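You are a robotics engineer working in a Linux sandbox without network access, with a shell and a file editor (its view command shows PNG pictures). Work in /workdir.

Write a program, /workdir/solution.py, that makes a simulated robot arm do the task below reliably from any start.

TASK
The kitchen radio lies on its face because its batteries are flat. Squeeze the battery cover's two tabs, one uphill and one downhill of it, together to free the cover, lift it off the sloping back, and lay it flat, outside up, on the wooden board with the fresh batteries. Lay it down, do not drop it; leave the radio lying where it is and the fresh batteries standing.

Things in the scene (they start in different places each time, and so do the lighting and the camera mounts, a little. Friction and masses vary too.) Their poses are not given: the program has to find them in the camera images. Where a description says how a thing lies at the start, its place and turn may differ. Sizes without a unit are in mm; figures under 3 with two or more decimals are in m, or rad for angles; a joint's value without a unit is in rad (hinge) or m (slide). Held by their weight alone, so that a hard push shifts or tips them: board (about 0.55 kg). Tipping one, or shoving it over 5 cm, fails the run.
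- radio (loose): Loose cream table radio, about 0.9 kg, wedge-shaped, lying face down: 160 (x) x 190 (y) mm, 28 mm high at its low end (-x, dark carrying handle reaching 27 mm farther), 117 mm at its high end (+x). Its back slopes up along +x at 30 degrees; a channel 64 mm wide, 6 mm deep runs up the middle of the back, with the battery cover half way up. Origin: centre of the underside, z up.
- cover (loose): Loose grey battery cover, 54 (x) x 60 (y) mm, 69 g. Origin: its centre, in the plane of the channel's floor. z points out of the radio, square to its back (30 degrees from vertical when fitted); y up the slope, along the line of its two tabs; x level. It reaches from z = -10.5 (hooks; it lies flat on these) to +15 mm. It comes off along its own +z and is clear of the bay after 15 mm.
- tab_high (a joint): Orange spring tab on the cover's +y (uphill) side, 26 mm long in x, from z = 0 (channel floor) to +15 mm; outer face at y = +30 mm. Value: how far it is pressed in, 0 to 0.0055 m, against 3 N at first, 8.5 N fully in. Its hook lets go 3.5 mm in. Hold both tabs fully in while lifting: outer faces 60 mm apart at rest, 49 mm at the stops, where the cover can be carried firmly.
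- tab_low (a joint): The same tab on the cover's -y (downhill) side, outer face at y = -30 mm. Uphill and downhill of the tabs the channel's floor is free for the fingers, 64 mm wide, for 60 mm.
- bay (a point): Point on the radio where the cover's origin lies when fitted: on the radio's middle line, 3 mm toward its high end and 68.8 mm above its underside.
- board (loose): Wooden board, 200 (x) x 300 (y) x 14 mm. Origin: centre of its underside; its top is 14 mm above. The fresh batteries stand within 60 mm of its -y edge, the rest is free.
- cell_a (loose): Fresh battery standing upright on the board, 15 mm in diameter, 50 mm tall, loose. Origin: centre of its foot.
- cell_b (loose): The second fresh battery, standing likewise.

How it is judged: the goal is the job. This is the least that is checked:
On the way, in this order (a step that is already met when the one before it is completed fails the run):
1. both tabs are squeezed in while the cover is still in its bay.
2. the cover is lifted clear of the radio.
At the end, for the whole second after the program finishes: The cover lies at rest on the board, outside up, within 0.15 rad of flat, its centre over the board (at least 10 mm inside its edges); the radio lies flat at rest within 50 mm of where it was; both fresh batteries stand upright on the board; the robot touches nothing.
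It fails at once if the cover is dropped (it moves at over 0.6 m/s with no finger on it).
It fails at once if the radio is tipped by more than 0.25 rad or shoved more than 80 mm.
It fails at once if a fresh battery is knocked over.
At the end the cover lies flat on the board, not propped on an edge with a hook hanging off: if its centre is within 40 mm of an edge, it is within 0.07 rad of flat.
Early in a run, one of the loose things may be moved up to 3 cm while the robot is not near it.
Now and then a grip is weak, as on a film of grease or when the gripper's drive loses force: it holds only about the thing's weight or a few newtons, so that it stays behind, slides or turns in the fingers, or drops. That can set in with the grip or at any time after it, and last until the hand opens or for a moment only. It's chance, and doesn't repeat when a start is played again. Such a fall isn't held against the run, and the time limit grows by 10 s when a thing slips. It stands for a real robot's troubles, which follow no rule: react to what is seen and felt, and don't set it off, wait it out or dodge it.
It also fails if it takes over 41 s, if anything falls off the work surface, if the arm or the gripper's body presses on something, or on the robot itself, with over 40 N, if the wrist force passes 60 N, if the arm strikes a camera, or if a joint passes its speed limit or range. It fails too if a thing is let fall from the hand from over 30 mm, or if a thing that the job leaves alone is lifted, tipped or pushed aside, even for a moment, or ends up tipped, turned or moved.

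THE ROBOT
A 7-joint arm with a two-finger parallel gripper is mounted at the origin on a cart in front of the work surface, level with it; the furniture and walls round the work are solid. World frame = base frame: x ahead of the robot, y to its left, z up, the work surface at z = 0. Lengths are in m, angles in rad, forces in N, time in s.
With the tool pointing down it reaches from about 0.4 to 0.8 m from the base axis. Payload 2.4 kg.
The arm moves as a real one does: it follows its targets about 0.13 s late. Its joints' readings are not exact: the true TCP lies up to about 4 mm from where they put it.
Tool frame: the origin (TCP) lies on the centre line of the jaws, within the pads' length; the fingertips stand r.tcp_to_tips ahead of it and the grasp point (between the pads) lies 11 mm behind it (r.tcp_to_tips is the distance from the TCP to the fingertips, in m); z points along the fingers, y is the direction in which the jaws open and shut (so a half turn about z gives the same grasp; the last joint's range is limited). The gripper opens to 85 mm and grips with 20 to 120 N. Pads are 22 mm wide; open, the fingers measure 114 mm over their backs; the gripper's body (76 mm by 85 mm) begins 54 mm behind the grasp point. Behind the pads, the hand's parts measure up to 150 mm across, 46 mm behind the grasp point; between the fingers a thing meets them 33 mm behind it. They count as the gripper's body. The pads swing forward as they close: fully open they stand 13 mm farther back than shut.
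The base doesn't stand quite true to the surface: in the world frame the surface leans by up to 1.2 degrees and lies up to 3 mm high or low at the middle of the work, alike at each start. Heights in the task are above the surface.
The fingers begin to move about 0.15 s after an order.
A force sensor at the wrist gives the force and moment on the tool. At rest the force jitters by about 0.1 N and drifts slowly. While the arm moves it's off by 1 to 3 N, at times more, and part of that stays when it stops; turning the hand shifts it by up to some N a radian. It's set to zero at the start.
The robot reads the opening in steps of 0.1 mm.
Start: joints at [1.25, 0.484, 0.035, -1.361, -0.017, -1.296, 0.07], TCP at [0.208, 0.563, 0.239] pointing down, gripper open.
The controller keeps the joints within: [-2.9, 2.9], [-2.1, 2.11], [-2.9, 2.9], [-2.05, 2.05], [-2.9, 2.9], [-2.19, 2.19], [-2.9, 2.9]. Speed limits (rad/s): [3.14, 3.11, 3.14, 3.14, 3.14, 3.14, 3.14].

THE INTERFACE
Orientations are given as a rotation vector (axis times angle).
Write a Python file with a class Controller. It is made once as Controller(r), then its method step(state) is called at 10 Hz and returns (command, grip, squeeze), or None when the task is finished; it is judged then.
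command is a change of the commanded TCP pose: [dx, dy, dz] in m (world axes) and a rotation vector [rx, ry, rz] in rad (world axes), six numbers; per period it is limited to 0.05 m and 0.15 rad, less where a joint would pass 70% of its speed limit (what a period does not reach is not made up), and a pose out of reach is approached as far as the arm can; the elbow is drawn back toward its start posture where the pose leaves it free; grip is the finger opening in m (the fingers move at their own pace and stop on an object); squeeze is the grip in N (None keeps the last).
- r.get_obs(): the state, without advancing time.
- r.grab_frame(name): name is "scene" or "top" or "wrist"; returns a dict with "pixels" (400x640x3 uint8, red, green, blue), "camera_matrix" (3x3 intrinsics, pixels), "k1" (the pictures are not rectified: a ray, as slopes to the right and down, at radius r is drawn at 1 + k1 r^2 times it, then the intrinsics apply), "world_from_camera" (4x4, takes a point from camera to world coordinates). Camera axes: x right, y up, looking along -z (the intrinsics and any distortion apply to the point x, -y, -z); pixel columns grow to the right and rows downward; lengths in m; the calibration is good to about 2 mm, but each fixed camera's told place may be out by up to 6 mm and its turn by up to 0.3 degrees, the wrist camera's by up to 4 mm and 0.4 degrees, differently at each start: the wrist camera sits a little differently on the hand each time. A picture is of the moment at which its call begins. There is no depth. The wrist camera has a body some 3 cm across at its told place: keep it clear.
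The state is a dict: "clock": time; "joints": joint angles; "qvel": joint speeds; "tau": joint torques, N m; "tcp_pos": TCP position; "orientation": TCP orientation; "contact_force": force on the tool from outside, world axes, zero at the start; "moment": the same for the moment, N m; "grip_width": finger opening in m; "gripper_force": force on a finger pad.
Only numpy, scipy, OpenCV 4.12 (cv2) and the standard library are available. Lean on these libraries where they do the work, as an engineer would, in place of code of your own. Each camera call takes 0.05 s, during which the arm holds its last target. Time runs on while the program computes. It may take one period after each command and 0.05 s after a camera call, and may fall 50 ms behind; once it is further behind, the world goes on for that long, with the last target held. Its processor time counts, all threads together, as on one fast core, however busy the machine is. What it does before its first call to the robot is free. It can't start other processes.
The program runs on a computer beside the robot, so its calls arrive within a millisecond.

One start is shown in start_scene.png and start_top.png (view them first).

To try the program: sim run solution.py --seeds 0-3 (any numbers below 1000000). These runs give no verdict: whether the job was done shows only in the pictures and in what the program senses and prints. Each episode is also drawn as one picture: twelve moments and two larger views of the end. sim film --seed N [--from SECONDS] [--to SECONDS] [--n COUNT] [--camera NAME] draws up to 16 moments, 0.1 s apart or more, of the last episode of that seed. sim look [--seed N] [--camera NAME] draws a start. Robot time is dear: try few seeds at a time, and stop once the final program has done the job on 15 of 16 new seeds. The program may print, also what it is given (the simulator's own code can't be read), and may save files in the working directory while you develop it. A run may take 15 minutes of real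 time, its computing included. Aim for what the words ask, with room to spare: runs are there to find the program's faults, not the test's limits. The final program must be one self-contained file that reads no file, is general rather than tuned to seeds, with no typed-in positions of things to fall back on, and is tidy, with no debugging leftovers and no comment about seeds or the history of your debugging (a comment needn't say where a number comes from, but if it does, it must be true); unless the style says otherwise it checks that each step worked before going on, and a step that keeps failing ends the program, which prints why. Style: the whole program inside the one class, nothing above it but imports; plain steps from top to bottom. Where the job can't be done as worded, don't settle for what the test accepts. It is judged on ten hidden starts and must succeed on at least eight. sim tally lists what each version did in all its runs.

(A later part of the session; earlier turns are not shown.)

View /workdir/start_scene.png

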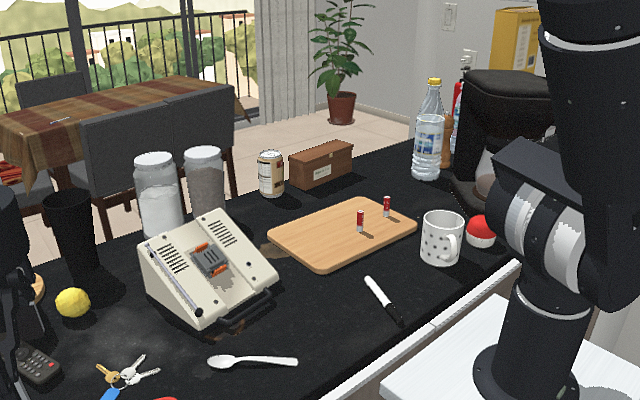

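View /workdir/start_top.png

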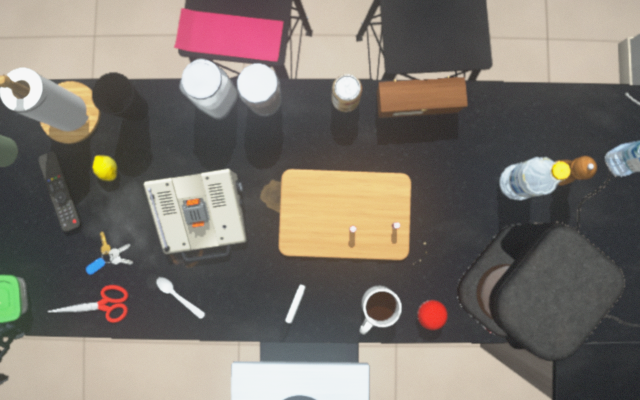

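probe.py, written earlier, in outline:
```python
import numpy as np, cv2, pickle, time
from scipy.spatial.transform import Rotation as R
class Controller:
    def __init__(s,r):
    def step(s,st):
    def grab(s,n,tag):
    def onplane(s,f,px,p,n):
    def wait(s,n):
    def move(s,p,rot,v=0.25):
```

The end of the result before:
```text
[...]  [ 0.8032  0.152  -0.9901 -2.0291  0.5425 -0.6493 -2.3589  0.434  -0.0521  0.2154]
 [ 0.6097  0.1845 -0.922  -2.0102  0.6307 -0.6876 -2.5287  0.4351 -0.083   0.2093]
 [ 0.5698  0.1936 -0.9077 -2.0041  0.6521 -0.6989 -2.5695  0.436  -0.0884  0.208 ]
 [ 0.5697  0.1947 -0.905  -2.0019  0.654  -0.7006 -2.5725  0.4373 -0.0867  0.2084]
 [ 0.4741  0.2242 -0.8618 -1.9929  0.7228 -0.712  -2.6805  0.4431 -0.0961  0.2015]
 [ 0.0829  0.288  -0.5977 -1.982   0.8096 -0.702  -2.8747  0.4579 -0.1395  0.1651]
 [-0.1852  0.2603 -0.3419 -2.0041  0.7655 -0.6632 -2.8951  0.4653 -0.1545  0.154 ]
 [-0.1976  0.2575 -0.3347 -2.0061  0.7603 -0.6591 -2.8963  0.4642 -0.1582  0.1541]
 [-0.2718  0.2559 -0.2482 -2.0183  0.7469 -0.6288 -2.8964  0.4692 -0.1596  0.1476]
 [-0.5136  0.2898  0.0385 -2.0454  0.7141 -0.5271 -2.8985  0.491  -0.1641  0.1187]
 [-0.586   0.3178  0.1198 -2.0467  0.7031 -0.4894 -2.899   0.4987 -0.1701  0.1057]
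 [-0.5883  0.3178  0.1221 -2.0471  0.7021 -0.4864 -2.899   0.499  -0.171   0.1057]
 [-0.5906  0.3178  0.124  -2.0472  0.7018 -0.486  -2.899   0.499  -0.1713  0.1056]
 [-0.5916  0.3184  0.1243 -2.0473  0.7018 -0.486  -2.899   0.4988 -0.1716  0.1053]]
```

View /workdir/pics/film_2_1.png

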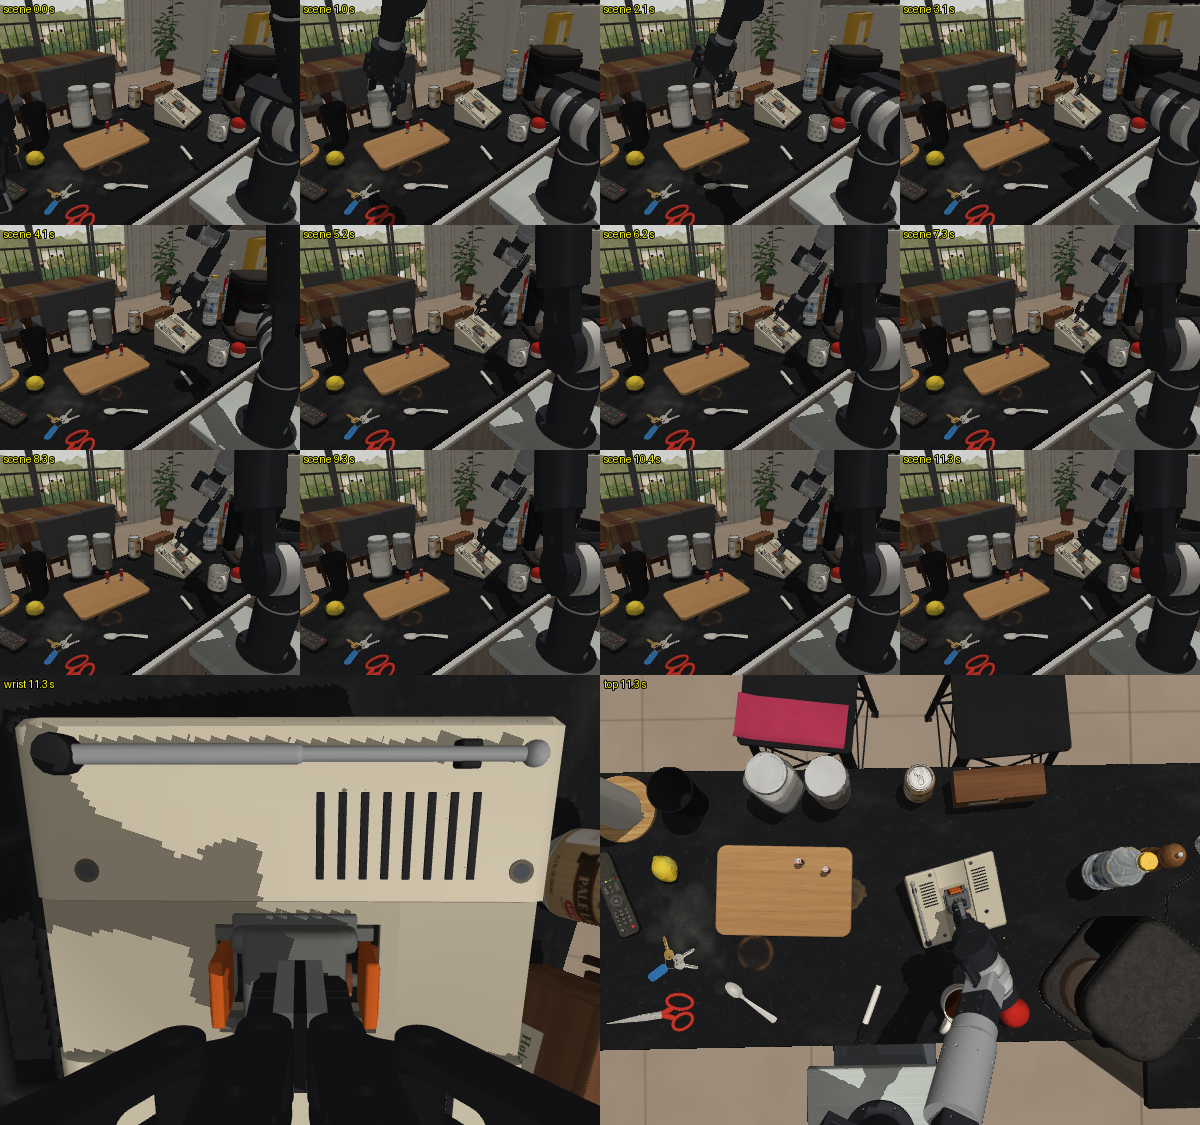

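```bash
cd /workdir; mkdir -p tops; for s in $(seq 0 39); do p=$(sim look --seed $s --camera top | awk '{print $2}'); cp $p tops/$s.png; done
cat > spread.py <<'E'
import numpy as np,cv2,pickle
from scipy.spatial.transform import Rotation as R
from scipy.optimize import minimize
from probe import Controller
np.set_printoptions(precision=3,suppress=True,linewidth=200)
f0=pickle.load(open('d/p.pkl','rb'))['top']; s=Controller(None); Z=np.array([0,0,1.])
sift=cv2.SIFT_create(contrastThreshold=0.01); k0,d0=sift.detectAndCompute(f0['pixels'],None)
out=[]
for sd in range(40):
    im=cv2.imread(f'tops/{sd}.png')[...,::-1].copy(); k,d=sift.detectAndCompute(im,None)
    m=[a for a,b in cv2.BFMatcher().knnMatch(d0,d,k=2) if a.distance<.7*b.distance and 100<k0[a.queryIdx].pt[1]<335]
    W=s.onplane(f0,[k0[a.queryIdx].pt for a in m],Z*0.02,Z)
    T=f0['world_from_camera']@np.diag([1,-1,-1,1]); Ti=np.linalg.inv(T)
    ok,rv,tv,inl=cv2.solvePnPRansac(W,np.array([k[a.trainIdx].pt for a in m]),f0['camera_matrix'],np.array([f0['k1'],0,0,0]),cv2.Rodrigues(Ti[:3,:3])[0],Ti[:3,3:].copy(),True,reprojectionError=2)
    Ti=np.eye(4);Ti[:3,:3]=cv2.Rodrigues(rv)[0];Ti[:3,3]=tv.ravel()
    f=dict(f0,pixels=im,world_from_camera=np.linalg.inv(Ti)@np.diag([1,-1,-1,1]))
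    h=cv2.cvtColor(im,cv2.COLOR_RGB2HSV)
    cream=cv2.inRange(h,(0,0,140),(180,80,255)); org=cv2.inRange(h,(6,190,130),(19,255,255))
    for c in cv2.findContours(cream,cv2.RETR_EXTERNAL,cv2.CHAIN_APPROX_NONE)[0]:
        if not 4000<cv2.contourArea(c)<9000: continue
        mm=cv2.drawContours(np.zeros_like(org),[c],-1,255,-1)&org
        n,l,stt,cen=cv2.connectedComponentsWithStats(mm)
        if n==3: break
    else: print(sd,'none'); out.append((f,None,None)); continue
    t=s.onplane(f,cen[1:],Z*0.081,Z); t=t[np.argsort(t[:,0])]
    yaw=np.arctan2(*(t[1]-t[0])[1::-1]); print(sd,t.mean(0),round(yaw,2),round(np.hypot(*t.mean(0)[:2]),3),f['world_from_camera'][:3,3],np.median(h[mm>0],0),stt[1:,4]); out.append((f,t.mean(0),yaw))
pickle.dump(out,open('d/tops.pkl','wb'))
E
python3 spread.py
python3 -c "
import cv2,numpy as np,pickle
F,l=pickle.load(open('d/probe2.pkl','rb'))
I=[cv2.resize(F[i][2]['pixels'][200:380,220:420,::-1],None,fx=4,fy=4,interpolation=cv2.INTER_CUBIC) for i in (5,6)]
J=cv2.resize(F[8][2]['pixels'][200:380,120:520,::-1],None,fx=4,fy=4,interpolation=cv2.INTER_CUBIC)
cv2.imwrite('m.png',np.vstack([np.hstack(I),J]))"
```

View /workdir/m.png

```text
0 [0.543 0.199 0.081] -0.18 0.578 [ 0.493 -0.037  1.378] [ 13. 242. 220.] [46 28]
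1 [ 0.509 -0.169  0.081] 0.2 0.536 [ 0.473 -0.046  1.381] [ 13.  243.  223.5] [51 35]
2 [0.509 0.202 0.081] -0.16 0.548 [ 0.486 -0.041  1.405] [ 13. 243. 221.] [46 25]
3 [ 0.493 -0.167  0.081] -0.0 0.521 [ 0.5  -0.04  1.4 ] [ 13. 239. 220.] [46 29]
4 [0.57  0.221 0.081] -0.14 0.611 [ 0.492 -0.045  1.379] [ 13. 242. 205.] [45 31]
5 [ 0.49  -0.171  0.081] -0.19 0.519 [ 0.48  -0.037  1.408] [ 13.  242.  211.5] [44 30]
6 [0.534 0.206 0.081] 0.02 0.572 [ 0.5   -0.052  1.406] [ 12. 199. 215.] [28 17]
7 [ 0.51  -0.133  0.081] -0.21 0.527 [ 0.498 -0.041  1.374] [ 13. 242. 208.] [47 31]
8 [0.516 0.263 0.081] 0.28 0.579 [ 0.49  -0.039  1.394] [ 13. 242. 214.] [41 34]
9 [ 0.543 -0.128  0.081] 0.13 0.558 [ 0.528 -0.015  1.394] [ 13. 242. 222.] [48 33]
10 [0.57  0.195 0.081] -0.11 0.603 [ 0.476 -0.038  1.412] [ 12. 200. 225.] [26 15]
11 [0.499 0.222 0.081] -0.19 0.546 [ 0.547 -0.041  1.368] [ 14. 244. 233.] [51 29]
12 [ 0.512 -0.184  0.081] -0.26 0.544 [ 0.443 -0.063  1.412] [ 13. 242. 215.] [46 31]
13 [ 0.49  -0.125  0.081] -0.17 0.506 [ 0.466 -0.045  1.387] [ 12. 200. 219.] [36 17]
14 [ 0.538 -0.16   0.081] 0.17 0.561 [ 0.494 -0.049  1.374] [ 13. 231. 219.] [42 27]
15 [0.547 0.252 0.081] -0.14 0.602 [ 0.452 -0.038  1.381] [ 12. 198. 214.] [31 18]
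16 [ 0.535 -0.2    0.081] -0.14 0.572 [ 0.492 -0.046  1.408] [ 13. 243. 215.] [46 34]
17 [0.561 0.191 0.081] 0.04 0.593 [ 0.487 -0.039  1.375] [ 12. 205. 226.] [39 29]
18 [ 0.563 -0.156  0.081] -0.27 0.584 [ 0.482 -0.042  1.411] [ 13. 241. 220.] [37 28]
19 [ 0.511 -0.145  0.081] -0.28 0.531 [ 0.495 -0.044  1.412] [ 13.  219.  215.5] [39 25]
20 [ 0.519 -0.195  0.081] -0.1 0.554 [ 0.514 -0.049  1.393] [ 12.5 207.  219.5] [40 14]
21 [0.556 0.229 0.081] -0.12 0.601 [ 0.508 -0.037  1.403] [ 12.  193.5 224. ] [23 13]
22 [ 0.523 -0.123  0.081] 0.06 0.537 [ 0.509 -0.035  1.408] [ 14.  242.  225.5] [46 30]
23 [0.548 0.232 0.081] -0.11 0.595 [ 0.488 -0.048  1.403] [ 13.  241.  220.5] [45 27]
24 [ 0.53  -0.156  0.081] -0.02 0.552 [ 0.502 -0.041  1.387] [ 14. 240. 219.] [47 26]
25 [0.499 0.174 0.081] -0.0 0.529 [ 0.48  -0.037  1.402] [ 13.  205.5 233. ] [44 16]
26 [0.53  0.198 0.081] 0.25 0.566 [ 0.482 -0.05   1.407] [ 13.  207.  230.5] [27 19]
27 [ 0.56  -0.141  0.081] -0.14 0.577 [ 0.49  -0.053  1.417] [ 13. 243. 220.] [45 36]
28 [0.561 0.254 0.081] -0.15 0.616 [ 0.456 -0.054  1.381] [ 13. 243. 223.] [47 32]
29 [0.489 0.223 0.081] -0.02 0.537 [ 0.457 -0.038  1.401] [ 13. 242. 220.] [48 27]
30 [0.505 0.215 0.081] 0.14 0.548 [ 0.431 -0.042  1.403] [ 12. 206. 216.] [37 21]
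31 [ 0.54  -0.197  0.081] -0.06 0.575 [ 0.472 -0.033  1.398] [ 13. 242. 211.] [51 30]
32 [ 0.543 -0.125  0.081] -0.14 0.557 [ 0.53  -0.035  1.394] [ 14.  241.  198.5] [41 27]
33 [ 0.532 -0.174  0.081] -0.21 0.56 [ 0.489 -0.061  1.399] [ 14. 241. 217.] [46 32]
34 none
35 none
36 [0.505 0.211 0.081] 0.02 0.547 [ 0.556 -0.033  1.39 ] [ 13.  213.5 220. ] [42 30]
37 [ 0.51  -0.166  0.081] 0.08 0.536 [ 0.471 -0.036  1.398] [ 13. 242. 210.] [49 33]
38 [0.531 0.198 0.081] 0.18 0.567 [ 0.516 -0.054  1.379] [ 12. 208. 212.] [30 25]
39 [ 0.533 -0.138  0.081] -0.14 0.55 [ 0.503 -0.042  1.403] [ 14. 243. 224.] [39 27]
```

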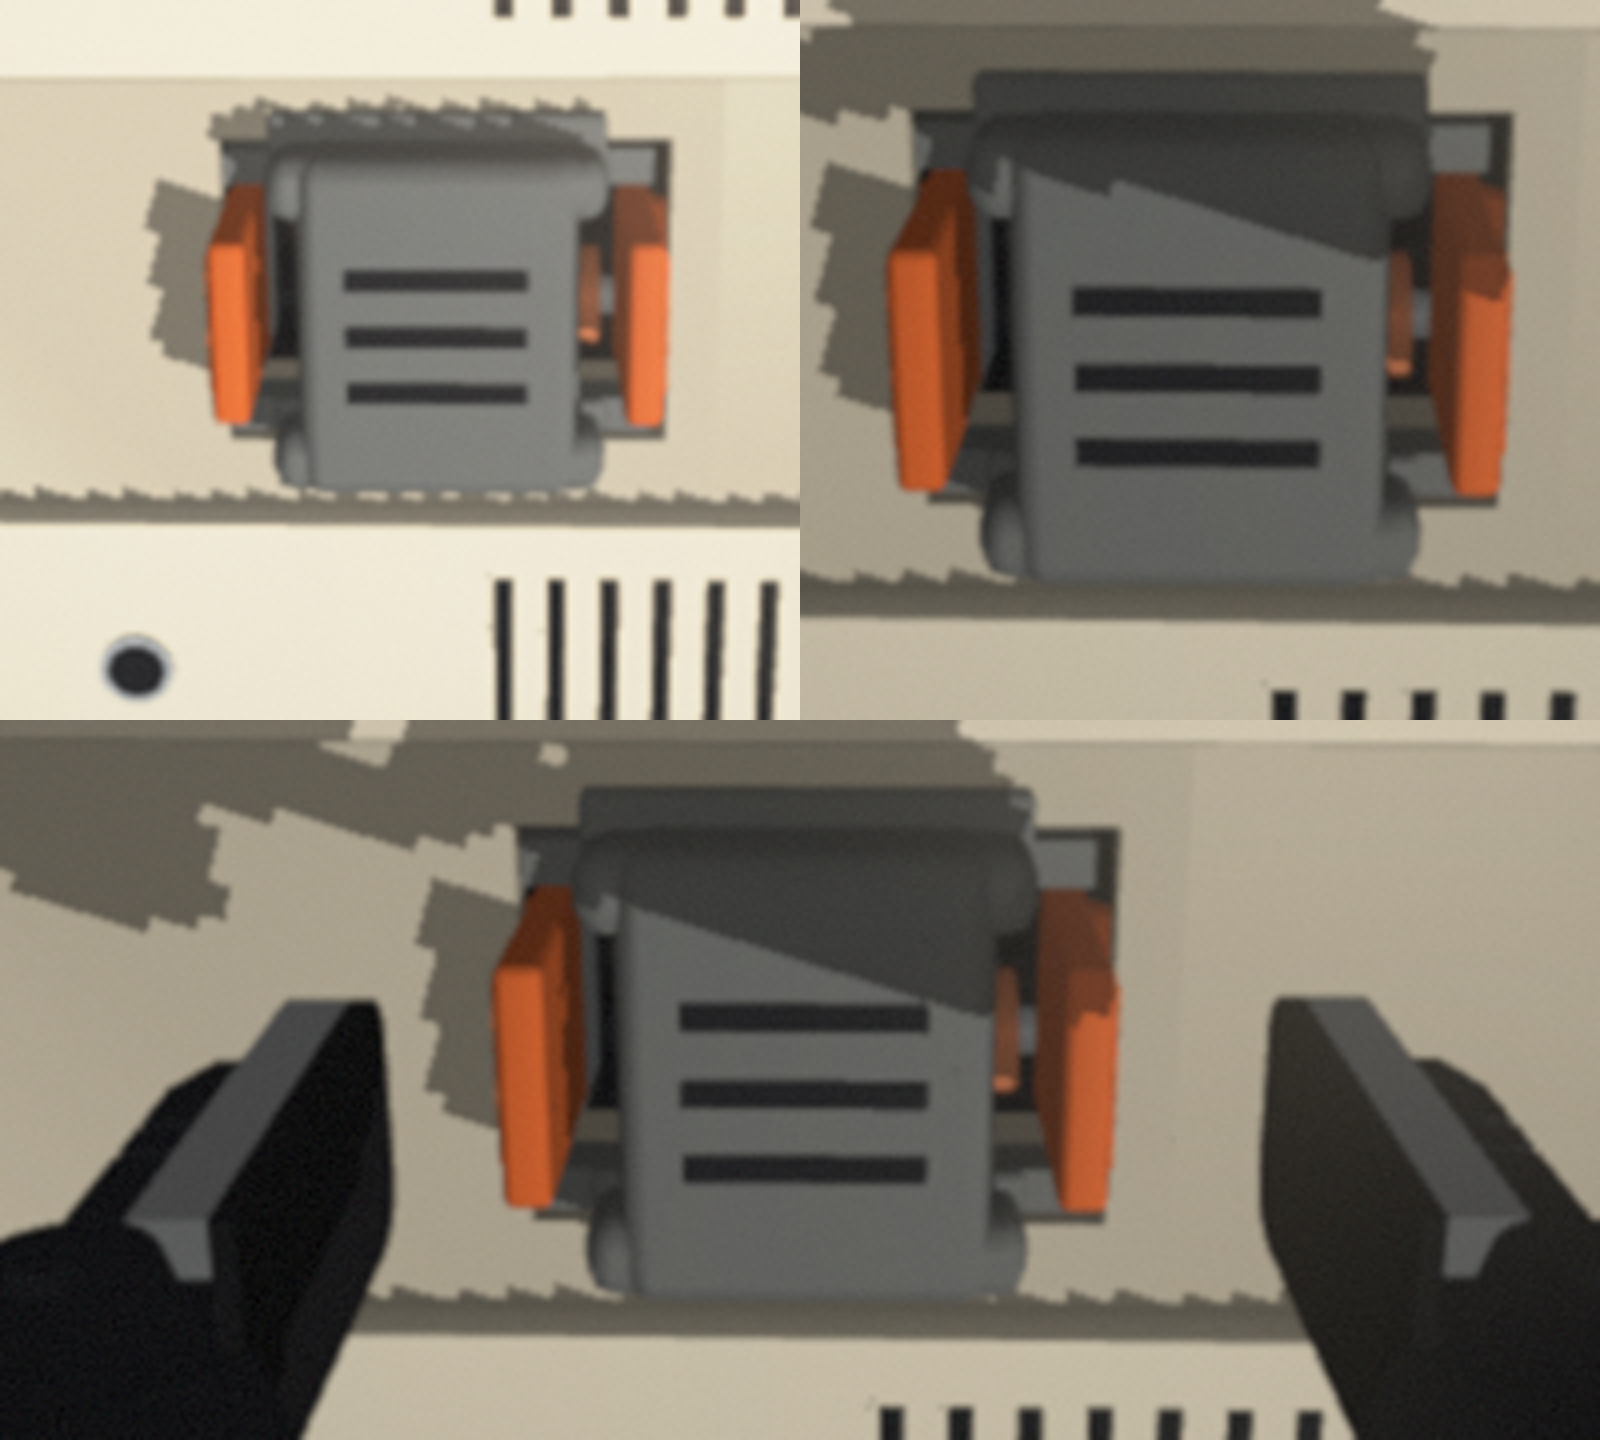

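```bash
cd /workdir; cat > arm.py <<'E'
import numpy as np,pickle
from scipy.spatial.transform import Rotation as R
from scipy.optimize import least_squares
np.set_printoptions(precision=2,suppress=True,linewidth=200)
AX=np.array([[0,0,1],[0,1,0],[0,0,1],[0,-1,0],[0,0,1],[0,-1,0],[0,0,1.]])
LK=np.array([[0,.0764,.2676],[0,0,0],[0,-.0644,.4399],[0,0,0],[0,-.0463,.4066],[0,0,0],[0,0,.3063]])
def fk(q):
    M=np.eye(3);p=np.zeros(3);A=[];P=[]
    for m,a,l in zip(R.from_rotvec(AX*q[:,None]).as_matrix(),AX,LK):
        A.append(M@a);P.append(p);M=M@m;p=p+M@l
    A=np.array(A)
    return p,R.from_matrix(M)*R.from_euler('z',3.141),np.r_[np.cross(A,p-np.array(P)).T,A.T]
def ik(p,G,q3,q0):
    q=q0.copy();q[2]=q3;k=[0,1,3,4,5,6]
    for _ in range(30):
        a,b,J=fk(q);e=np.r_[p-a,(G*b.inv()).as_rotvec()]
        if abs(e).max()<1e-4:break
        d=np.linalg.lstsq(J[:,k],e,rcond=None)[0];q[k]+=d/max(1,abs(d).max()/.4)
    return q
if __name__=='__main__':
  for x,y,yaw in [(.516,-.167,.266),(.495,-.125,-.2),(.495,-.125,.28),(.47,-.125,-.2),(.495,.18,.28),(.495,.18,-.28),(.53,.2,0),(.53,-.16,0),(.57,.25,0)]:
    print(x,y,yaw)
    for lean in (-.26,0,.26):
      C=R.from_euler('ZX',[yaw-np.pi/2,np.pi/6]);G=C*R.from_euler('y',np.pi+lean);p=np.array([x,y,.069])+C.apply([0,0,.03])
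      q=np.array([0,.3,0,-2,0,-.6,-1.5]); o=[]
      for q3 in (0.4,0,-.4,-.8,-1.2,-1.6): q=ik(p,G,q3,q); o.append(q)
      o=np.array(o);print('  ',lean,'wy %.2f'%(p-G.apply([0,0,.3]))[1],'q4',o[:,3],'q6',o[:,5],'q7',o[:,6])
E
python3 arm.py; python3 -c "
import cv2,numpy as np
cv2.imwrite('m.png',np.hstack([cv2.imread(f'tops/{i}.png') for i in (34,35)]))"
```

View /workdir/m.png

```text
0.516 -0.167 0.266
   -0.26 wy -0.13 q4 [-2.39 -2.31 -2.27 -2.22 -2.2  -2.19] q6 [0.02 0.08 0.23 0.47 0.91 1.59] q7 [-1.44 -1.3  -0.87 -0.69 -0.53 -0.32]
   0 wy -0.21 q4 [-2.11 -2.02 -1.94 -1.88 -1.84 -1.84] q6 [-0.4  -0.5  -0.63 -0.84 -1.19 -1.69] q7 [-2.79 -2.99 -3.17 -3.31 -3.4  -3.36]
   0.26 wy -0.28 q4 [-1.94 -1.85 -1.77 -1.71 -1.68 -1.68] q6 [-0.74 -0.85 -0.99 -1.21 -1.54 -1.98] q7 [-2.91 -3.07 -3.2  -3.33 -3.41 -3.39]
0.495 -0.125 -0.2
   -0.26 wy -0.02 q4 [-2.45 -2.38 -2.31 -2.26 -2.23 -2.23] q6 [-0.41 -0.32 -0.19  0.04  0.47  1.19] q7 [0.15 0.15 0.15 0.31 0.26 0.37]
   0 wy -0.09 q4 [-2.46 -2.38 -2.33 -2.28 -2.25 -2.25] q6 [-0.05  0.03  0.16  0.37  0.81  1.54] q7 [-1.02 -0.49 -0.19 -0.1  -0.02  0.13]
   0.26 wy -0.17 q4 [-2.22 -2.14 -2.07 -2.01 -1.98 -1.98] q6 [-0.36 -0.45 -0.58 -0.78 -1.16 -1.72] q7 [-2.63 -2.77 -2.9  -3.01 -3.06 -2.99]
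0.495 -0.125 0.28
   -0.26 wy -0.10 q4 [-2.51 -2.31 -2.15 -2.09 -2.06 -2.06] q6 [ 0.03 -0.01 -0.17 -0.37 -0.75 -1.35] q7 [-1.27 -2.08 -3.03 -3.3  -3.38 -3.29]
   0 wy -0.17 q4 [-2.2  -2.12 -2.04 -1.97 -1.94 -1.94] q6 [-0.37 -0.45 -0.57 -0.77 -1.13 -1.68] q7 [-2.82 -3.   -3.16 -3.31 -3.4  -3.38]
   0.26 wy -0.24 q4 [-2.04 -1.96 -1.88 -1.82 -1.78 -1.78] q6 [-0.7  -0.8  -0.94 -1.15 -1.5  -1.98] q7 [-2.95 -3.09 -3.22 -3.34 -3.43 -3.42]
0.47 -0.125 -0.2
   -0.26 wy -0.02 q4 [-2.51 -2.44 -2.38 -2.27 -2.35 -2.38] q6 [-0.39 -0.31 -0.19  0.05  0.07  0.06] q7 [0.21 0.21 0.26 1.25 1.22 1.23]
   0 wy -0.09 q4 [-2.49 -2.43 -2.38 -2.33 -2.31 -2.31] q6 [-0.04  0.02  0.16  0.35  0.79  1.57] q7 [-1.13 -0.74 -0.31 -0.18 -0.07  0.08]
   0.26 wy -0.17 q4 [-2.27 -2.2  -2.12 -2.06 -2.03 -2.04] q6 [-0.38 -0.46 -0.58 -0.78 -1.15 -1.74] q7 [-2.72 -2.83 -2.95 -3.05 -3.12 -3.06]
0.495 0.18 0.28
   -0.26 wy 0.21 q4 [-2.37 -2.3  -2.23 -2.08 -1.94 -1.93] q6 [-0.51 -0.4  -0.27 -0.19 -0.5  -1.02] q7 [ 0.13  0.08 -0.04 -1.08 -2.09 -2.32]
   0 wy 0.13 q4 [-2.42 -2.35 -2.29 -2.23 -2.2  -2.2 ] q6 [-0.12 -0.02  0.09  0.31  0.74  1.44] q7 [0.16 0.32 0.02 0.09 0.17 0.31]
   0.26 wy 0.06 q4 [-2.22 -2.13 -2.06 -2.   -1.97 -1.97] q6 [-0.26 -0.36 -0.49 -0.7  -1.07 -1.63] q7 [-2.42 -2.62 -2.77 -2.88 -2.93 -2.85]
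0.495 0.18 -0.28
   -0.26 wy 0.30 q4 [-2.12 -2.04 -1.95 -1.84 -1.74 -1.7 ] q6 [-0.92 -0.8  -0.68 -0.61 -0.75 -1.1 ] q7 [ 0.31  0.19 -0.02 -0.45 -1.04 -1.41]
   0 wy 0.23 q4 [-2.3  -2.23 -2.14 -2.   -1.89 -1.87] q6 [-0.56 -0.46 -0.35 -0.32 -0.58 -1.06] q7 [ 0.41  0.31  0.07 -0.7  -1.48 -1.75]
   0.26 wy 0.15 q4 [-2.44 -2.35 -2.22 -2.22 -2.39 -2.45] q6 [-0.2  -0.08  0.04  0.05  0.03  0.05] q7 [1.03 1.37 2.14 2.13 1.38 1.52]
0.53 0.2 0
   -0.26 wy 0.28 q4 [-2.15 -2.07 -1.98 -1.86 -1.75 -1.72] q6 [-0.75 -0.63 -0.5  -0.43 -0.63 -1.03] q7 [ 0.15  0.04 -0.18 -0.76 -1.46 -1.78]
   0 wy 0.20 q4 [-2.28 -2.2  -2.1  -1.92 -1.84 -1.84] q6 [-0.38 -0.27 -0.18 -0.3  -0.63 -1.12] q7 [ 0.18  0.04 -0.44 -1.52 -2.03 -2.15]
   0.26 wy 0.12 q4 [-2.31 -2.12 -2.01 -1.95 -1.91 -1.92] q6 [-0.03 -0.11 -0.26 -0.48 -0.85 -1.38] q7 [-0.9  -1.71 -2.24 -2.47 -2.53 -2.45]
0.53 -0.16 0
   -0.26 wy -0.08 q4 [-2.38 -2.3  -2.22 -2.27 -2.34 -2.37] q6 [-0.23 -0.11  0.03  0.05  0.07  0.06] q7 [0.05 0.25 0.89 0.88 0.89 0.88]
   0 wy -0.16 q4 [-2.19 -2.08 -1.99 -1.92 -1.88 -1.89] q6 [-0.2  -0.29 -0.42 -0.62 -0.98 -1.5 ] q7 [-2.13 -2.51 -2.8  -2.99 -3.09 -3.05]
   0.26 wy -0.24 q4 [-2.04 -1.95 -1.87 -1.81 -1.78 -1.78] q6 [-0.54 -0.65 -0.79 -1.01 -1.37 -1.84] q7 [-2.71 -2.88 -3.01 -3.13 -3.19 -3.13]
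0.57 0.25 0
   -0.26 wy 0.33 q4 [-1.97 -1.89 -1.79 -1.67 -1.57 -1.54] q6 [-0.83 -0.69 -0.57 -0.54 -0.72 -1.05] q7 [ 0.08 -0.06 -0.31 -0.82 -1.35 -1.63]
   0 wy 0.25 q4 [-2.11 -2.03 -1.91 -1.76 -1.68 -1.67] q6 [-0.46 -0.34 -0.27 -0.38 -0.68 -1.11] q7 [ 0.08 -0.11 -0.63 -1.42 -1.86 -1.99]
   0.26 wy 0.17 q4 [-2.21 -2.14 -2.08 -2.02 -1.99 -1.99] q6 [-0.08  0.06  0.24  0.49  0.91  1.47] q7 [0.39 0.27 0.34 0.4  0.5  0.67]
```

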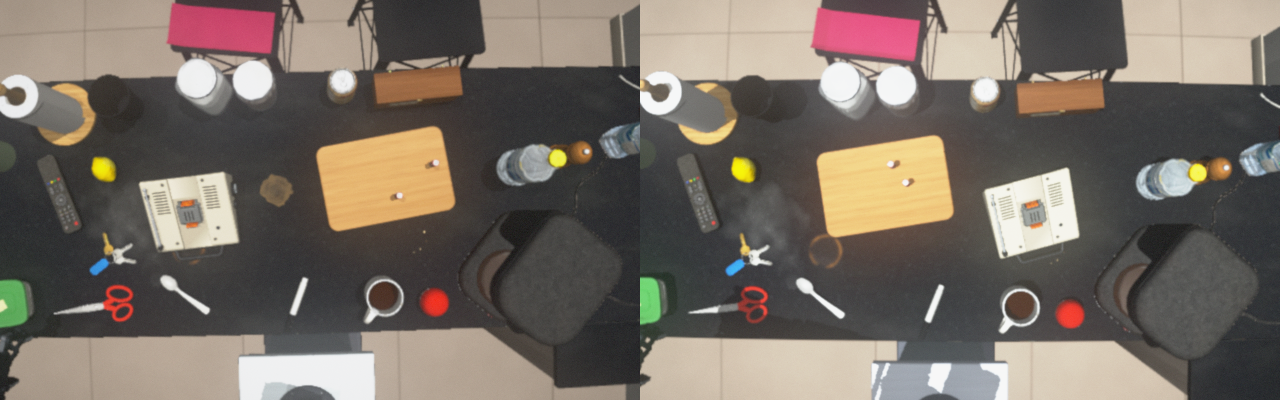

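```bash
cd /workdir; cat > ns.py <<'E'
from arm import *
np.set_printoptions(precision=3)
F,L=pickle.load(open('d/probe2.pkl','rb'))
Q=np.array([l['joints'] for l in L]); q0=Q[0]
for i in list(range(1,24))+list(range(30,62,2)):
    q=(Q[i]+Q[i+1])/2; n=np.linalg.svd(fk(q)[2])[2][-1]; n*=np.sign(n[2])
    print(i,'%.4f %.3f |dq| %.3f'%(n@(Q[i+1]-Q[i]),n@(q0-q),np.linalg.norm(Q[i+1]-Q[i])),n,q)
print(Q[-1])
np.set_printoptions(precision=2)
for x,y,yaw in [(.516,-.167,.266),(.495,-.125,-.28),(.495,-.125,.28),(.47,-.11,-.28),(.495,.18,.28),(.47,.16,.28),(.495,.18,-.28),(.53,.2,0),(.53,-.16,0),(.57,.25,0)]:
    print(x,y,yaw)
    for lean in (-.7,-.55,-.4,.25,.4,.55,.7):
      if y<0 and lean<0: continue
      C=R.from_euler('ZX',[yaw-np.pi/2,np.pi/6]);G=C*R.from_euler('y',np.pi+lean);p=np.array([x,y,.069])+C.apply([0,0,.03])
      if lean>0:G=G*R.from_euler('z',np.pi)
      q=np.array([0,.3,0,-2,0,-.9,0]); print('  ',lean,p-G.apply([0,0,.3]),ik(p,G,0,q),ik(p,G,-.6,q))
E
python3 ns.py
```

```text
1 -0.0000 0.000 |dq| 0.023 [-0.49  -0.138  0.728 -0.167 -0.346  0.016  0.253] [ 1.25   0.481  0.034 -1.368 -0.021 -1.293  0.06 ]
2 -0.0005 0.001 |dq| 0.064 [-0.497 -0.14   0.727 -0.166 -0.338  0.012  0.25 ] [ 1.248  0.465  0.026 -1.391 -0.036 -1.281  0.033]
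3 -0.0008 0.002 |dq| 0.106 [-0.512 -0.142  0.727 -0.163 -0.322  0.004  0.243] [ 1.244  0.432  0.01  -1.436 -0.064 -1.256 -0.017]
4 -0.0012 0.003 |dq| 0.143 [-0.534 -0.146  0.726 -0.159 -0.297 -0.006  0.231] [ 1.237  0.384 -0.014 -1.5   -0.105 -1.218 -0.089]
5 -0.0018 0.005 |dq| 0.169 [-0.56  -0.149  0.724 -0.154 -0.267 -0.017  0.211] [ 1.227  0.324 -0.044 -1.578 -0.157 -1.165 -0.179]
6 -0.0021 0.006 |dq| 0.183 [-0.59  -0.15   0.721 -0.148 -0.231 -0.025  0.184] [ 1.212  0.259 -0.08  -1.663 -0.213 -1.099 -0.281]
7 -0.0018 0.005 |dq| 0.183 [-0.619 -0.15   0.717 -0.141 -0.193 -0.028  0.15 ] [ 1.191  0.193 -0.119 -1.745 -0.27  -1.024 -0.389]
8 -0.0008 -0.001 |dq| 0.168 [-0.646 -0.146  0.712 -0.134 -0.154 -0.027  0.114] [ 1.167  0.134 -0.158 -1.817 -0.319 -0.947 -0.496]
9 0.0004 -0.010 |dq| 0.140 [-0.667 -0.141  0.706 -0.127 -0.119 -0.022  0.079] [ 1.14   0.087 -0.194 -1.874 -0.356 -0.875 -0.596]
10 0.0005 -0.021 |dq| 0.098 [-0.681 -0.135  0.701 -0.122 -0.091 -0.017  0.052] [ 1.117  0.054 -0.223 -1.912 -0.378 -0.818 -0.676]
11 0.0002 -0.028 |dq| 0.049 [-0.689 -0.131  0.698 -0.119 -0.074 -0.013  0.035] [ 1.102  0.036 -0.241 -1.933 -0.389 -0.783 -0.728]
12 0.0002 -0.031 |dq| 0.015 [-0.692 -0.13   0.696 -0.118 -0.068 -0.012  0.029] [ 1.096  0.03  -0.249 -1.94  -0.393 -0.767 -0.751]
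13 -0.0000 -0.032 |dq| 0.004 [-0.692 -0.13   0.696 -0.117 -0.067 -0.012  0.028] [ 1.095  0.029 -0.25  -1.941 -0.394 -0.762 -0.758]
14 -0.0000 -0.032 |dq| 0.001 [-0.692 -0.13   0.696 -0.117 -0.067 -0.012  0.028] [ 1.095  0.029 -0.25  -1.941 -0.394 -0.761 -0.76 ]
15 -0.0003 -0.031 |dq| 0.002 [-0.692 -0.13   0.696 -0.117 -0.067 -0.012  0.028] [ 1.095  0.029 -0.25  -1.942 -0.394 -0.76  -0.761]
16 -0.0009 -0.031 |dq| 0.009 [-0.693 -0.13   0.696 -0.117 -0.066 -0.012  0.028] [ 1.094  0.028 -0.252 -1.945 -0.394 -0.758 -0.764]
17 -0.0021 -0.032 |dq| 0.026 [-0.695 -0.128  0.695 -0.116 -0.061 -0.011  0.022] [ 1.091  0.023 -0.259 -1.954 -0.394 -0.752 -0.774]
18 -0.0060 -0.035 |dq| 0.045 [-0.701 -0.125  0.692 -0.113 -0.046 -0.008  0.007] [ 1.087  0.009 -0.274 -1.972 -0.39  -0.741 -0.793]
19 -0.0183 -0.034 |dq| 0.065 [-0.708 -0.119  0.687 -0.108 -0.024 -0.004 -0.015] [ 1.084 -0.01  -0.302 -1.997 -0.384 -0.725 -0.824]
20 -0.0743 -0.002 |dq| 0.104 [-0.717 -0.111  0.679 -0.101 -0.002  0.    -0.042] [ 1.102 -0.03  -0.359 -2.024 -0.376 -0.706 -0.863]
21 -0.2182 0.133 |dq| 0.227 [-0.726 -0.101  0.671 -0.09   0.007  0.002 -0.065] [ 1.193 -0.041 -0.485 -2.042 -0.371 -0.687 -0.895]
22 -0.2874 0.379 |dq| 0.293 [-0.736 -0.088  0.662 -0.072  0.005  0.003 -0.085] [ 1.365 -0.042 -0.679 -2.047 -0.369 -0.674 -0.913]
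23 -0.2809 0.660 |dq| 0.298 [-0.745 -0.071  0.653 -0.047  0.009  0.005 -0.108] [ 1.561 -0.036 -0.895 -2.047 -0.352 -0.66  -0.944]
30 0.0050 1.597 |dq| 0.288 [-0.295 -0.317  0.472 -0.08  -0.582  0.11   0.482] [ 1.082  0.144 -1.119 -2.043  0.446 -0.616 -2.149]
32 0.0084 1.303 |dq| 0.176 [-0.449 -0.288  0.585 -0.085 -0.472  0.119  0.359] [ 0.743  0.161 -0.968 -2.024  0.569 -0.66  -2.411]
34 0.0001 1.224 |dq| 0.050 [-0.46  -0.288  0.601 -0.088 -0.451  0.136  0.337] [ 0.593  0.188 -0.917 -2.008  0.639 -0.692 -2.544]
36 -0.0008 1.209 |dq| 0.004 [-0.462 -0.288  0.605 -0.088 -0.447  0.14   0.333] [ 0.57   0.194 -0.907 -2.003  0.653 -0.7   -2.571]
38 -0.0030 1.206 |dq| 0.024 [-0.463 -0.288  0.606 -0.089 -0.446  0.142  0.331] [ 0.564  0.197 -0.902 -2.001  0.659 -0.702 -2.581]
40 0.0392 1.112 |dq| 0.263 [-0.466 -0.285  0.617 -0.094 -0.431  0.173  0.311] [ 0.386  0.251 -0.817 -1.985  0.766 -0.717 -2.749]
42 0.2470 0.487 |dq| 0.276 [-0.539 -0.221  0.659 -0.119 -0.353  0.158  0.252] [-0.015  0.279 -0.504 -1.99   0.793 -0.688 -2.883]
44 0.0134 0.131 |dq| 0.015 [-0.571 -0.186  0.676 -0.129 -0.309  0.137  0.227] [-0.191  0.259 -0.339 -2.005  0.764 -0.662 -2.896]
46 0.0139 0.112 |dq| 0.015 [-0.573 -0.184  0.676 -0.13  -0.307  0.136  0.227] [-0.201  0.257 -0.329 -2.007  0.759 -0.657 -2.896]
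48 0.1957 -0.097 |dq| 0.212 [-0.581 -0.156  0.681 -0.138 -0.292  0.131  0.23 ] [-0.338  0.26  -0.171 -2.028  0.738 -0.603 -2.897]
50 0.0798 -0.212 |dq| 0.094 [-0.561 -0.115  0.674 -0.146 -0.317  0.142  0.276] [-0.542  0.301  0.071 -2.046  0.71  -0.513 -2.899]
52 0.0026 -0.180 |dq| 0.004 [-0.549 -0.104  0.667 -0.147 -0.335  0.148  0.297] [-0.587  0.318  0.12  -2.047  0.703 -0.488 -2.899]
54 0.0019 -0.179 |dq| 0.002 [-0.548 -0.104  0.666 -0.147 -0.336  0.148  0.298] [-0.589  0.318  0.123 -2.047  0.702 -0.486 -2.899]
56 0.0004 -0.180 |dq| 0.001 [-0.548 -0.104  0.666 -0.147 -0.336  0.148  0.298] [-0.591  0.318  0.124 -2.047  0.702 -0.486 -2.899]
58 0.0001 -0.178 |dq| 0.000 [-0.548 -0.104  0.666 -0.147 -0.337  0.148  0.298] [-0.592  0.319  0.124 -2.047  0.702 -0.486 -2.899]
60 0.0000 -0.178 |dq| 0.000 [-0.548 -0.104  0.666 -0.147 -0.337  0.148  0.298] [-0.592  0.319  0.124 -2.047  0.702 -0.486 -2.899]
[-0.592  0.319  0.124 -2.047  0.702 -0.486 -2.899]
0.516 -0.167 0.266
   0.25 [ 0.38 -0.28  0.35] [-0.6   0.48  0.   -1.86  0.8  -0.83  0.08] [-0.17  0.67 -0.6  -1.75  1.13 -1.07 -0.12]
   0.4 [ 0.4  -0.32  0.33] [-0.64  0.56  0.   -1.75  0.79 -1.02  0.06] [-0.24  0.76 -0.6  -1.64  1.13 -1.27 -0.13]
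   0.55 [ 0.42 -0.36  0.32] [-0.67  0.66  0.   -1.64  0.78 -1.2   0.05] [-0.29  0.86 -0.6  -1.53  1.13 -1.46 -0.14]
   0.7 [ 0.44 -0.39  0.29] [-0.69  0.76  0.   -1.52  0.77 -1.37  0.05] [-0.34  0.96 -0.6  -1.41  1.14 -1.64 -0.13]
0.495 -0.125 -0.28
   0.25 [ 0.32 -0.15  0.35] [-0.41  0.28  0.   -2.17  1.02 -0.37  0.46] [ 0.08  0.46 -0.6  -2.06  1.31 -0.58  0.26]
   0.4 [ 0.32 -0.19  0.33] [-0.54  0.34  0.   -2.12  1.13 -0.58  0.25] [-0.05  0.52 -0.6  -2.02  1.37 -0.82  0.12]
   0.55 [ 0.31 -0.24  0.32] [-0.64  0.42  0.   -2.07  1.16 -0.77  0.14] [-0.16  0.6  -0.6  -1.97  1.4  -1.04  0.03]
   0.7 [ 0.32 -0.27  0.29] [-0.71  0.51  0.   -2.    1.16 -0.95  0.07] [-0.25  0.7  -0.6  -1.9   1.41 -1.25 -0.03]
0.495 -0.125 0.28
   0.25 [ 0.36 -0.24  0.35] [-0.55  0.42  0.   -1.97  0.84 -0.79  0.06] [-0.1   0.61 -0.6  -1.85  1.14 -1.02 -0.14]
   0.4 [ 0.38 -0.28  0.33] [-0.6   0.5   0.   -1.87  0.82 -0.97  0.04] [-0.17  0.7  -0.6  -1.75  1.13 -1.22 -0.15]
   0.55 [ 0.4  -0.32  0.32] [-0.63  0.59  0.   -1.76  0.8  -1.15  0.02] [-0.23  0.8  -0.6  -1.65  1.13 -1.41 -0.17]
   0.7 [ 0.42 -0.35  0.29] [-0.66  0.69  0.   -1.65  0.79 -1.31  0.02] [-0.28  0.9  -0.6  -1.54  1.13 -1.59 -0.17]
0.47 -0.11 -0.28
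   0.25 [ 0.3  -0.14  0.35] [-0.41  0.23  0.   -2.24  1.06 -0.36  0.42] [ 0.1   0.4  -0.6  -2.13  1.32 -0.55  0.24]
   0.4 [ 0.29 -0.18  0.33] [-0.55  0.29  0.   -2.2   1.17 -0.57  0.2 ] [-0.04  0.47 -0.6  -2.1   1.38 -0.79  0.09]
   0.55 [ 0.29 -0.22  0.32] [-0.65  0.38  0.   -2.15  1.19 -0.76  0.09] [-0.16  0.56 -0.6  -2.04  1.4  -1.02 -0.01]
   0.7 [ 0.29 -0.26  0.29] [-0.72  0.47  0.   -2.08  1.18 -0.94  0.02] [-0.25  0.67 -0.6  -1.98  1.41 -1.23 -0.08]
0.495 0.18 0.28
   -0.7 [0.32 0.33 0.29] [ 0.83  0.56  0.   -2.11 -1.18 -0.95  0.13] [ 1.32  0.78 -0.6  -1.99 -0.76 -0.66 -0.14]
   -0.55 [0.31 0.29 0.32] [ 0.76  0.47  0.   -2.19 -1.24 -0.77  0.12] [ 1.28  0.68 -0.6  -2.07 -0.83 -0.5  -0.14]
   -0.4 [0.32 0.25 0.33] [ 0.68  0.39  0.   -2.25 -1.31 -0.59  0.1 ] [ 1.22  0.59 -0.6  -2.14 -0.9  -0.35 -0.17]
   0.25 [0.36 0.06 0.35] [ 0.21  0.3   0.   -2.14  0.99 -0.34  0.55] [ 0.69  0.48 -0.6  -2.03  1.31 -0.56  0.32]
   0.4 [0.38 0.03 0.33] [ 0.08  0.35  0.   -2.1   1.14 -0.55  0.3 ] [ 0.56  0.53 -0.6  -2.    1.39 -0.79  0.17]
   0.55 [ 0.4  -0.01  0.32] [-0.02  0.43  0.   -2.05  1.18 -0.74  0.17] [ 0.45  0.61 -0.6  -1.95  1.42 -1.02  0.07]
   0.7 [ 0.42 -0.04  0.29] [-0.1   0.52  0.   -1.99  1.19 -0.92  0.1 ] [ 0.36  0.71 -0.6  -1.89  1.44 -1.23  0.  ]
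0.47 0.16 0.28
   -0.7 [0.29 0.31 0.29] [ 0.84  0.52  0.   -2.2  -1.2  -0.93  0.19] [ 1.35  0.74 -0.6  -2.08 -0.82 -0.64 -0.06]
   -0.55 [0.29 0.27 0.32] [ 0.77  0.42  0.   -2.27 -1.28 -0.76  0.18] [ 1.3   0.63 -0.6  -2.16 -0.93 -0.5  -0.04]
   -0.4 [0.29 0.23 0.33] [ 0.67  0.34  0.   -2.34 -1.37 -0.58  0.16] [ 1.22  0.53 -0.6  -2.23 -1.05 -0.34 -0.03]
   0.25 [0.34 0.04 0.35] [ 0.16  0.26  0.   -2.2   1.04 -0.36  0.45] [ 0.66  0.43 -0.6  -2.1   1.32 -0.56  0.26]
   0.4 [0.36 0.01 0.33] [ 0.03  0.31  0.   -2.16  1.16 -0.57  0.23] [ 0.52  0.49 -0.6  -2.06  1.38 -0.8   0.11]
   0.55 [ 0.38 -0.03  0.32] [-0.08  0.39  0.   -2.11  1.18 -0.76  0.12] [ 0.41  0.58 -0.6  -2.01  1.4  -1.02  0.01]
   0.7 [ 0.4  -0.06  0.29] [-0.15  0.49  0.   -2.05  1.17 -0.94  0.05] [ 0.32  0.68 -0.6  -1.95  1.41 -1.24 -0.05]
0.495 0.18 -0.28
   -0.7 [0.42 0.4  0.29] [ 0.8   0.75  0.   -1.69 -0.72 -1.31  0.13] [ 1.19  0.98 -0.6  -1.56 -0.27 -1.15 -0.21]
   -0.55 [0.4  0.37 0.32] [ 0.79  0.65  0.   -1.81 -0.76 -1.14  0.14] [ 1.21  0.87 -0.6  -1.68 -0.3  -0.98 -0.2 ]
   -0.4 [0.38 0.33 0.33] [ 0.77  0.56  0.   -1.93 -0.8  -0.97  0.16] [ 1.22  0.78 -0.6  -1.79 -0.33 -0.8  -0.2 ]
   0.25 [0.32 0.15 0.35] [ 0.65  0.26  0.   -2.33 -0.25 -0.    2.58] [ 1.04  0.48 -0.6  -2.11  0.62 -0.1   1.75]
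   0.4 [0.32 0.11 0.33] [ 0.31  0.28  0.   -2.21  1.47 -0.07  0.6 ] [ 0.83  0.44 -0.6  -2.12  1.63 -0.28  0.56]
   0.55 [0.31 0.07 0.32] [ 0.13  0.31  0.   -2.26  1.89 -0.33  0.03] [ 0.67  0.47 -0.6  -2.16  1.87 -0.54  0.21]
   0.7 [0.32 0.03 0.29] [ 0.    0.37  0.   -2.28  1.89 -0.57 -0.09] [ 0.54  0.54 -0.6  -2.18  1.92 -0.81  0.06]
0.53 0.2 0
   -0.7 [0.4  0.39 0.29] [ 0.81  0.71  0.   -1.78 -0.91 -1.15  0.04] [ 1.23  0.94 -0.6  -1.65 -0.43 -0.94 -0.29]
   -0.55 [0.39 0.36 0.32] [ 0.78  0.62  0.   -1.89 -0.94 -0.98  0.05] [ 1.22  0.84 -0.6  -1.75 -0.44 -0.77 -0.3 ]
   -0.4 [0.38 0.32 0.33] [ 0.73  0.53  0.   -1.99 -0.98 -0.8   0.04] [ 1.21  0.75 -0.6  -1.85 -0.45 -0.6  -0.34]
   0.25 [0.37 0.13 0.35] [ 0.41  0.34  0.   -2.13  0.37 -0.1   1.56] [ 0.84  0.52 -0.6  -1.97  1.22 -0.35  0.8 ]
   0.4 [0.38 0.08 0.33] [ 0.22  0.36  0.   -2.08  1.22 -0.3   0.56] [ 0.7   0.54 -0.6  -1.98  1.5  -0.55  0.43]
   0.55 [0.39 0.04 0.32] [ 0.09  0.41  0.   -2.08  1.41 -0.51  0.27] [ 0.57  0.59 -0.6  -1.98  1.61 -0.78  0.24]
   0.7 [0.4  0.01 0.29] [-0.01  0.48  0.   -2.05  1.46 -0.71  0.13] [ 0.47  0.66 -0.6  -1.96  1.66 -1.01  0.12]
0.53 -0.16 0
   0.25 [ 0.37 -0.23  0.35] [-0.53  0.42  0.   -1.95  0.89 -0.63  0.27] [-0.08  0.61 -0.6  -1.84  1.22 -0.88  0.07]
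   0.4 [ 0.38 -0.28  0.33] [-0.61  0.49  0.   -1.87  0.92 -0.82  0.19] [-0.18  0.68 -0.6  -1.76  1.24 -1.09  0.02]
   0.55 [ 0.39 -0.32  0.32] [-0.66  0.58  0.   -1.78  0.92 -1.01  0.15] [-0.25  0.77 -0.6  -1.67  1.25 -1.29 -0.01]
   0.7 [ 0.4  -0.35  0.29] [-0.7   0.67  0.   -1.69  0.93 -1.18  0.12] [-0.31  0.87 -0.6  -1.58  1.27 -1.47 -0.03]
0.57 0.25 0
   -0.7 [0.44 0.44 0.29] [ 0.82  0.82  0.   -1.57 -0.87 -1.23 -0.04] [ 1.19  1.03 -0.6  -1.43 -0.36 -1.04 -0.36]
   -0.55 [0.43 0.41 0.32] [ 0.8   0.72  0.   -1.68 -0.88 -1.05 -0.04] [ 1.19  0.94 -0.6  -1.54 -0.35 -0.87 -0.39]
   -0.4 [0.42 0.37 0.33] [ 0.76  0.63  0.   -1.79 -0.9  -0.87 -0.05] [ 1.18  0.85 -0.6  -1.65 -0.32 -0.69 -0.44]
   0.25 [0.41 0.18 0.35] [ 0.48  0.43  0.   -2.03 -0.05 -0.1   2.04] [ 0.9   0.62 -0.6  -1.83  1.11 -0.36  1.02]
   0.4 [0.42 0.13 0.33] [ 0.33  0.44  0.   -1.96  1.04 -0.26  0.84] [ 0.77  0.62 -0.6  -1.85  1.45 -0.53  0.6 ]
   0.55 [0.43 0.09 0.32] [ 0.2   0.48  0.   -1.95  1.37 -0.45  0.42] [ 0.66  0.66 -0.6  -1.85  1.61 -0.74  0.37]
   0.7 [0.44 0.06 0.29] [ 0.1   0.54  0.   -1.94  1.47 -0.65  0.24] [ 0.56  0.72 -0.6  -1.84  1.69 -0.96  0.24]
```

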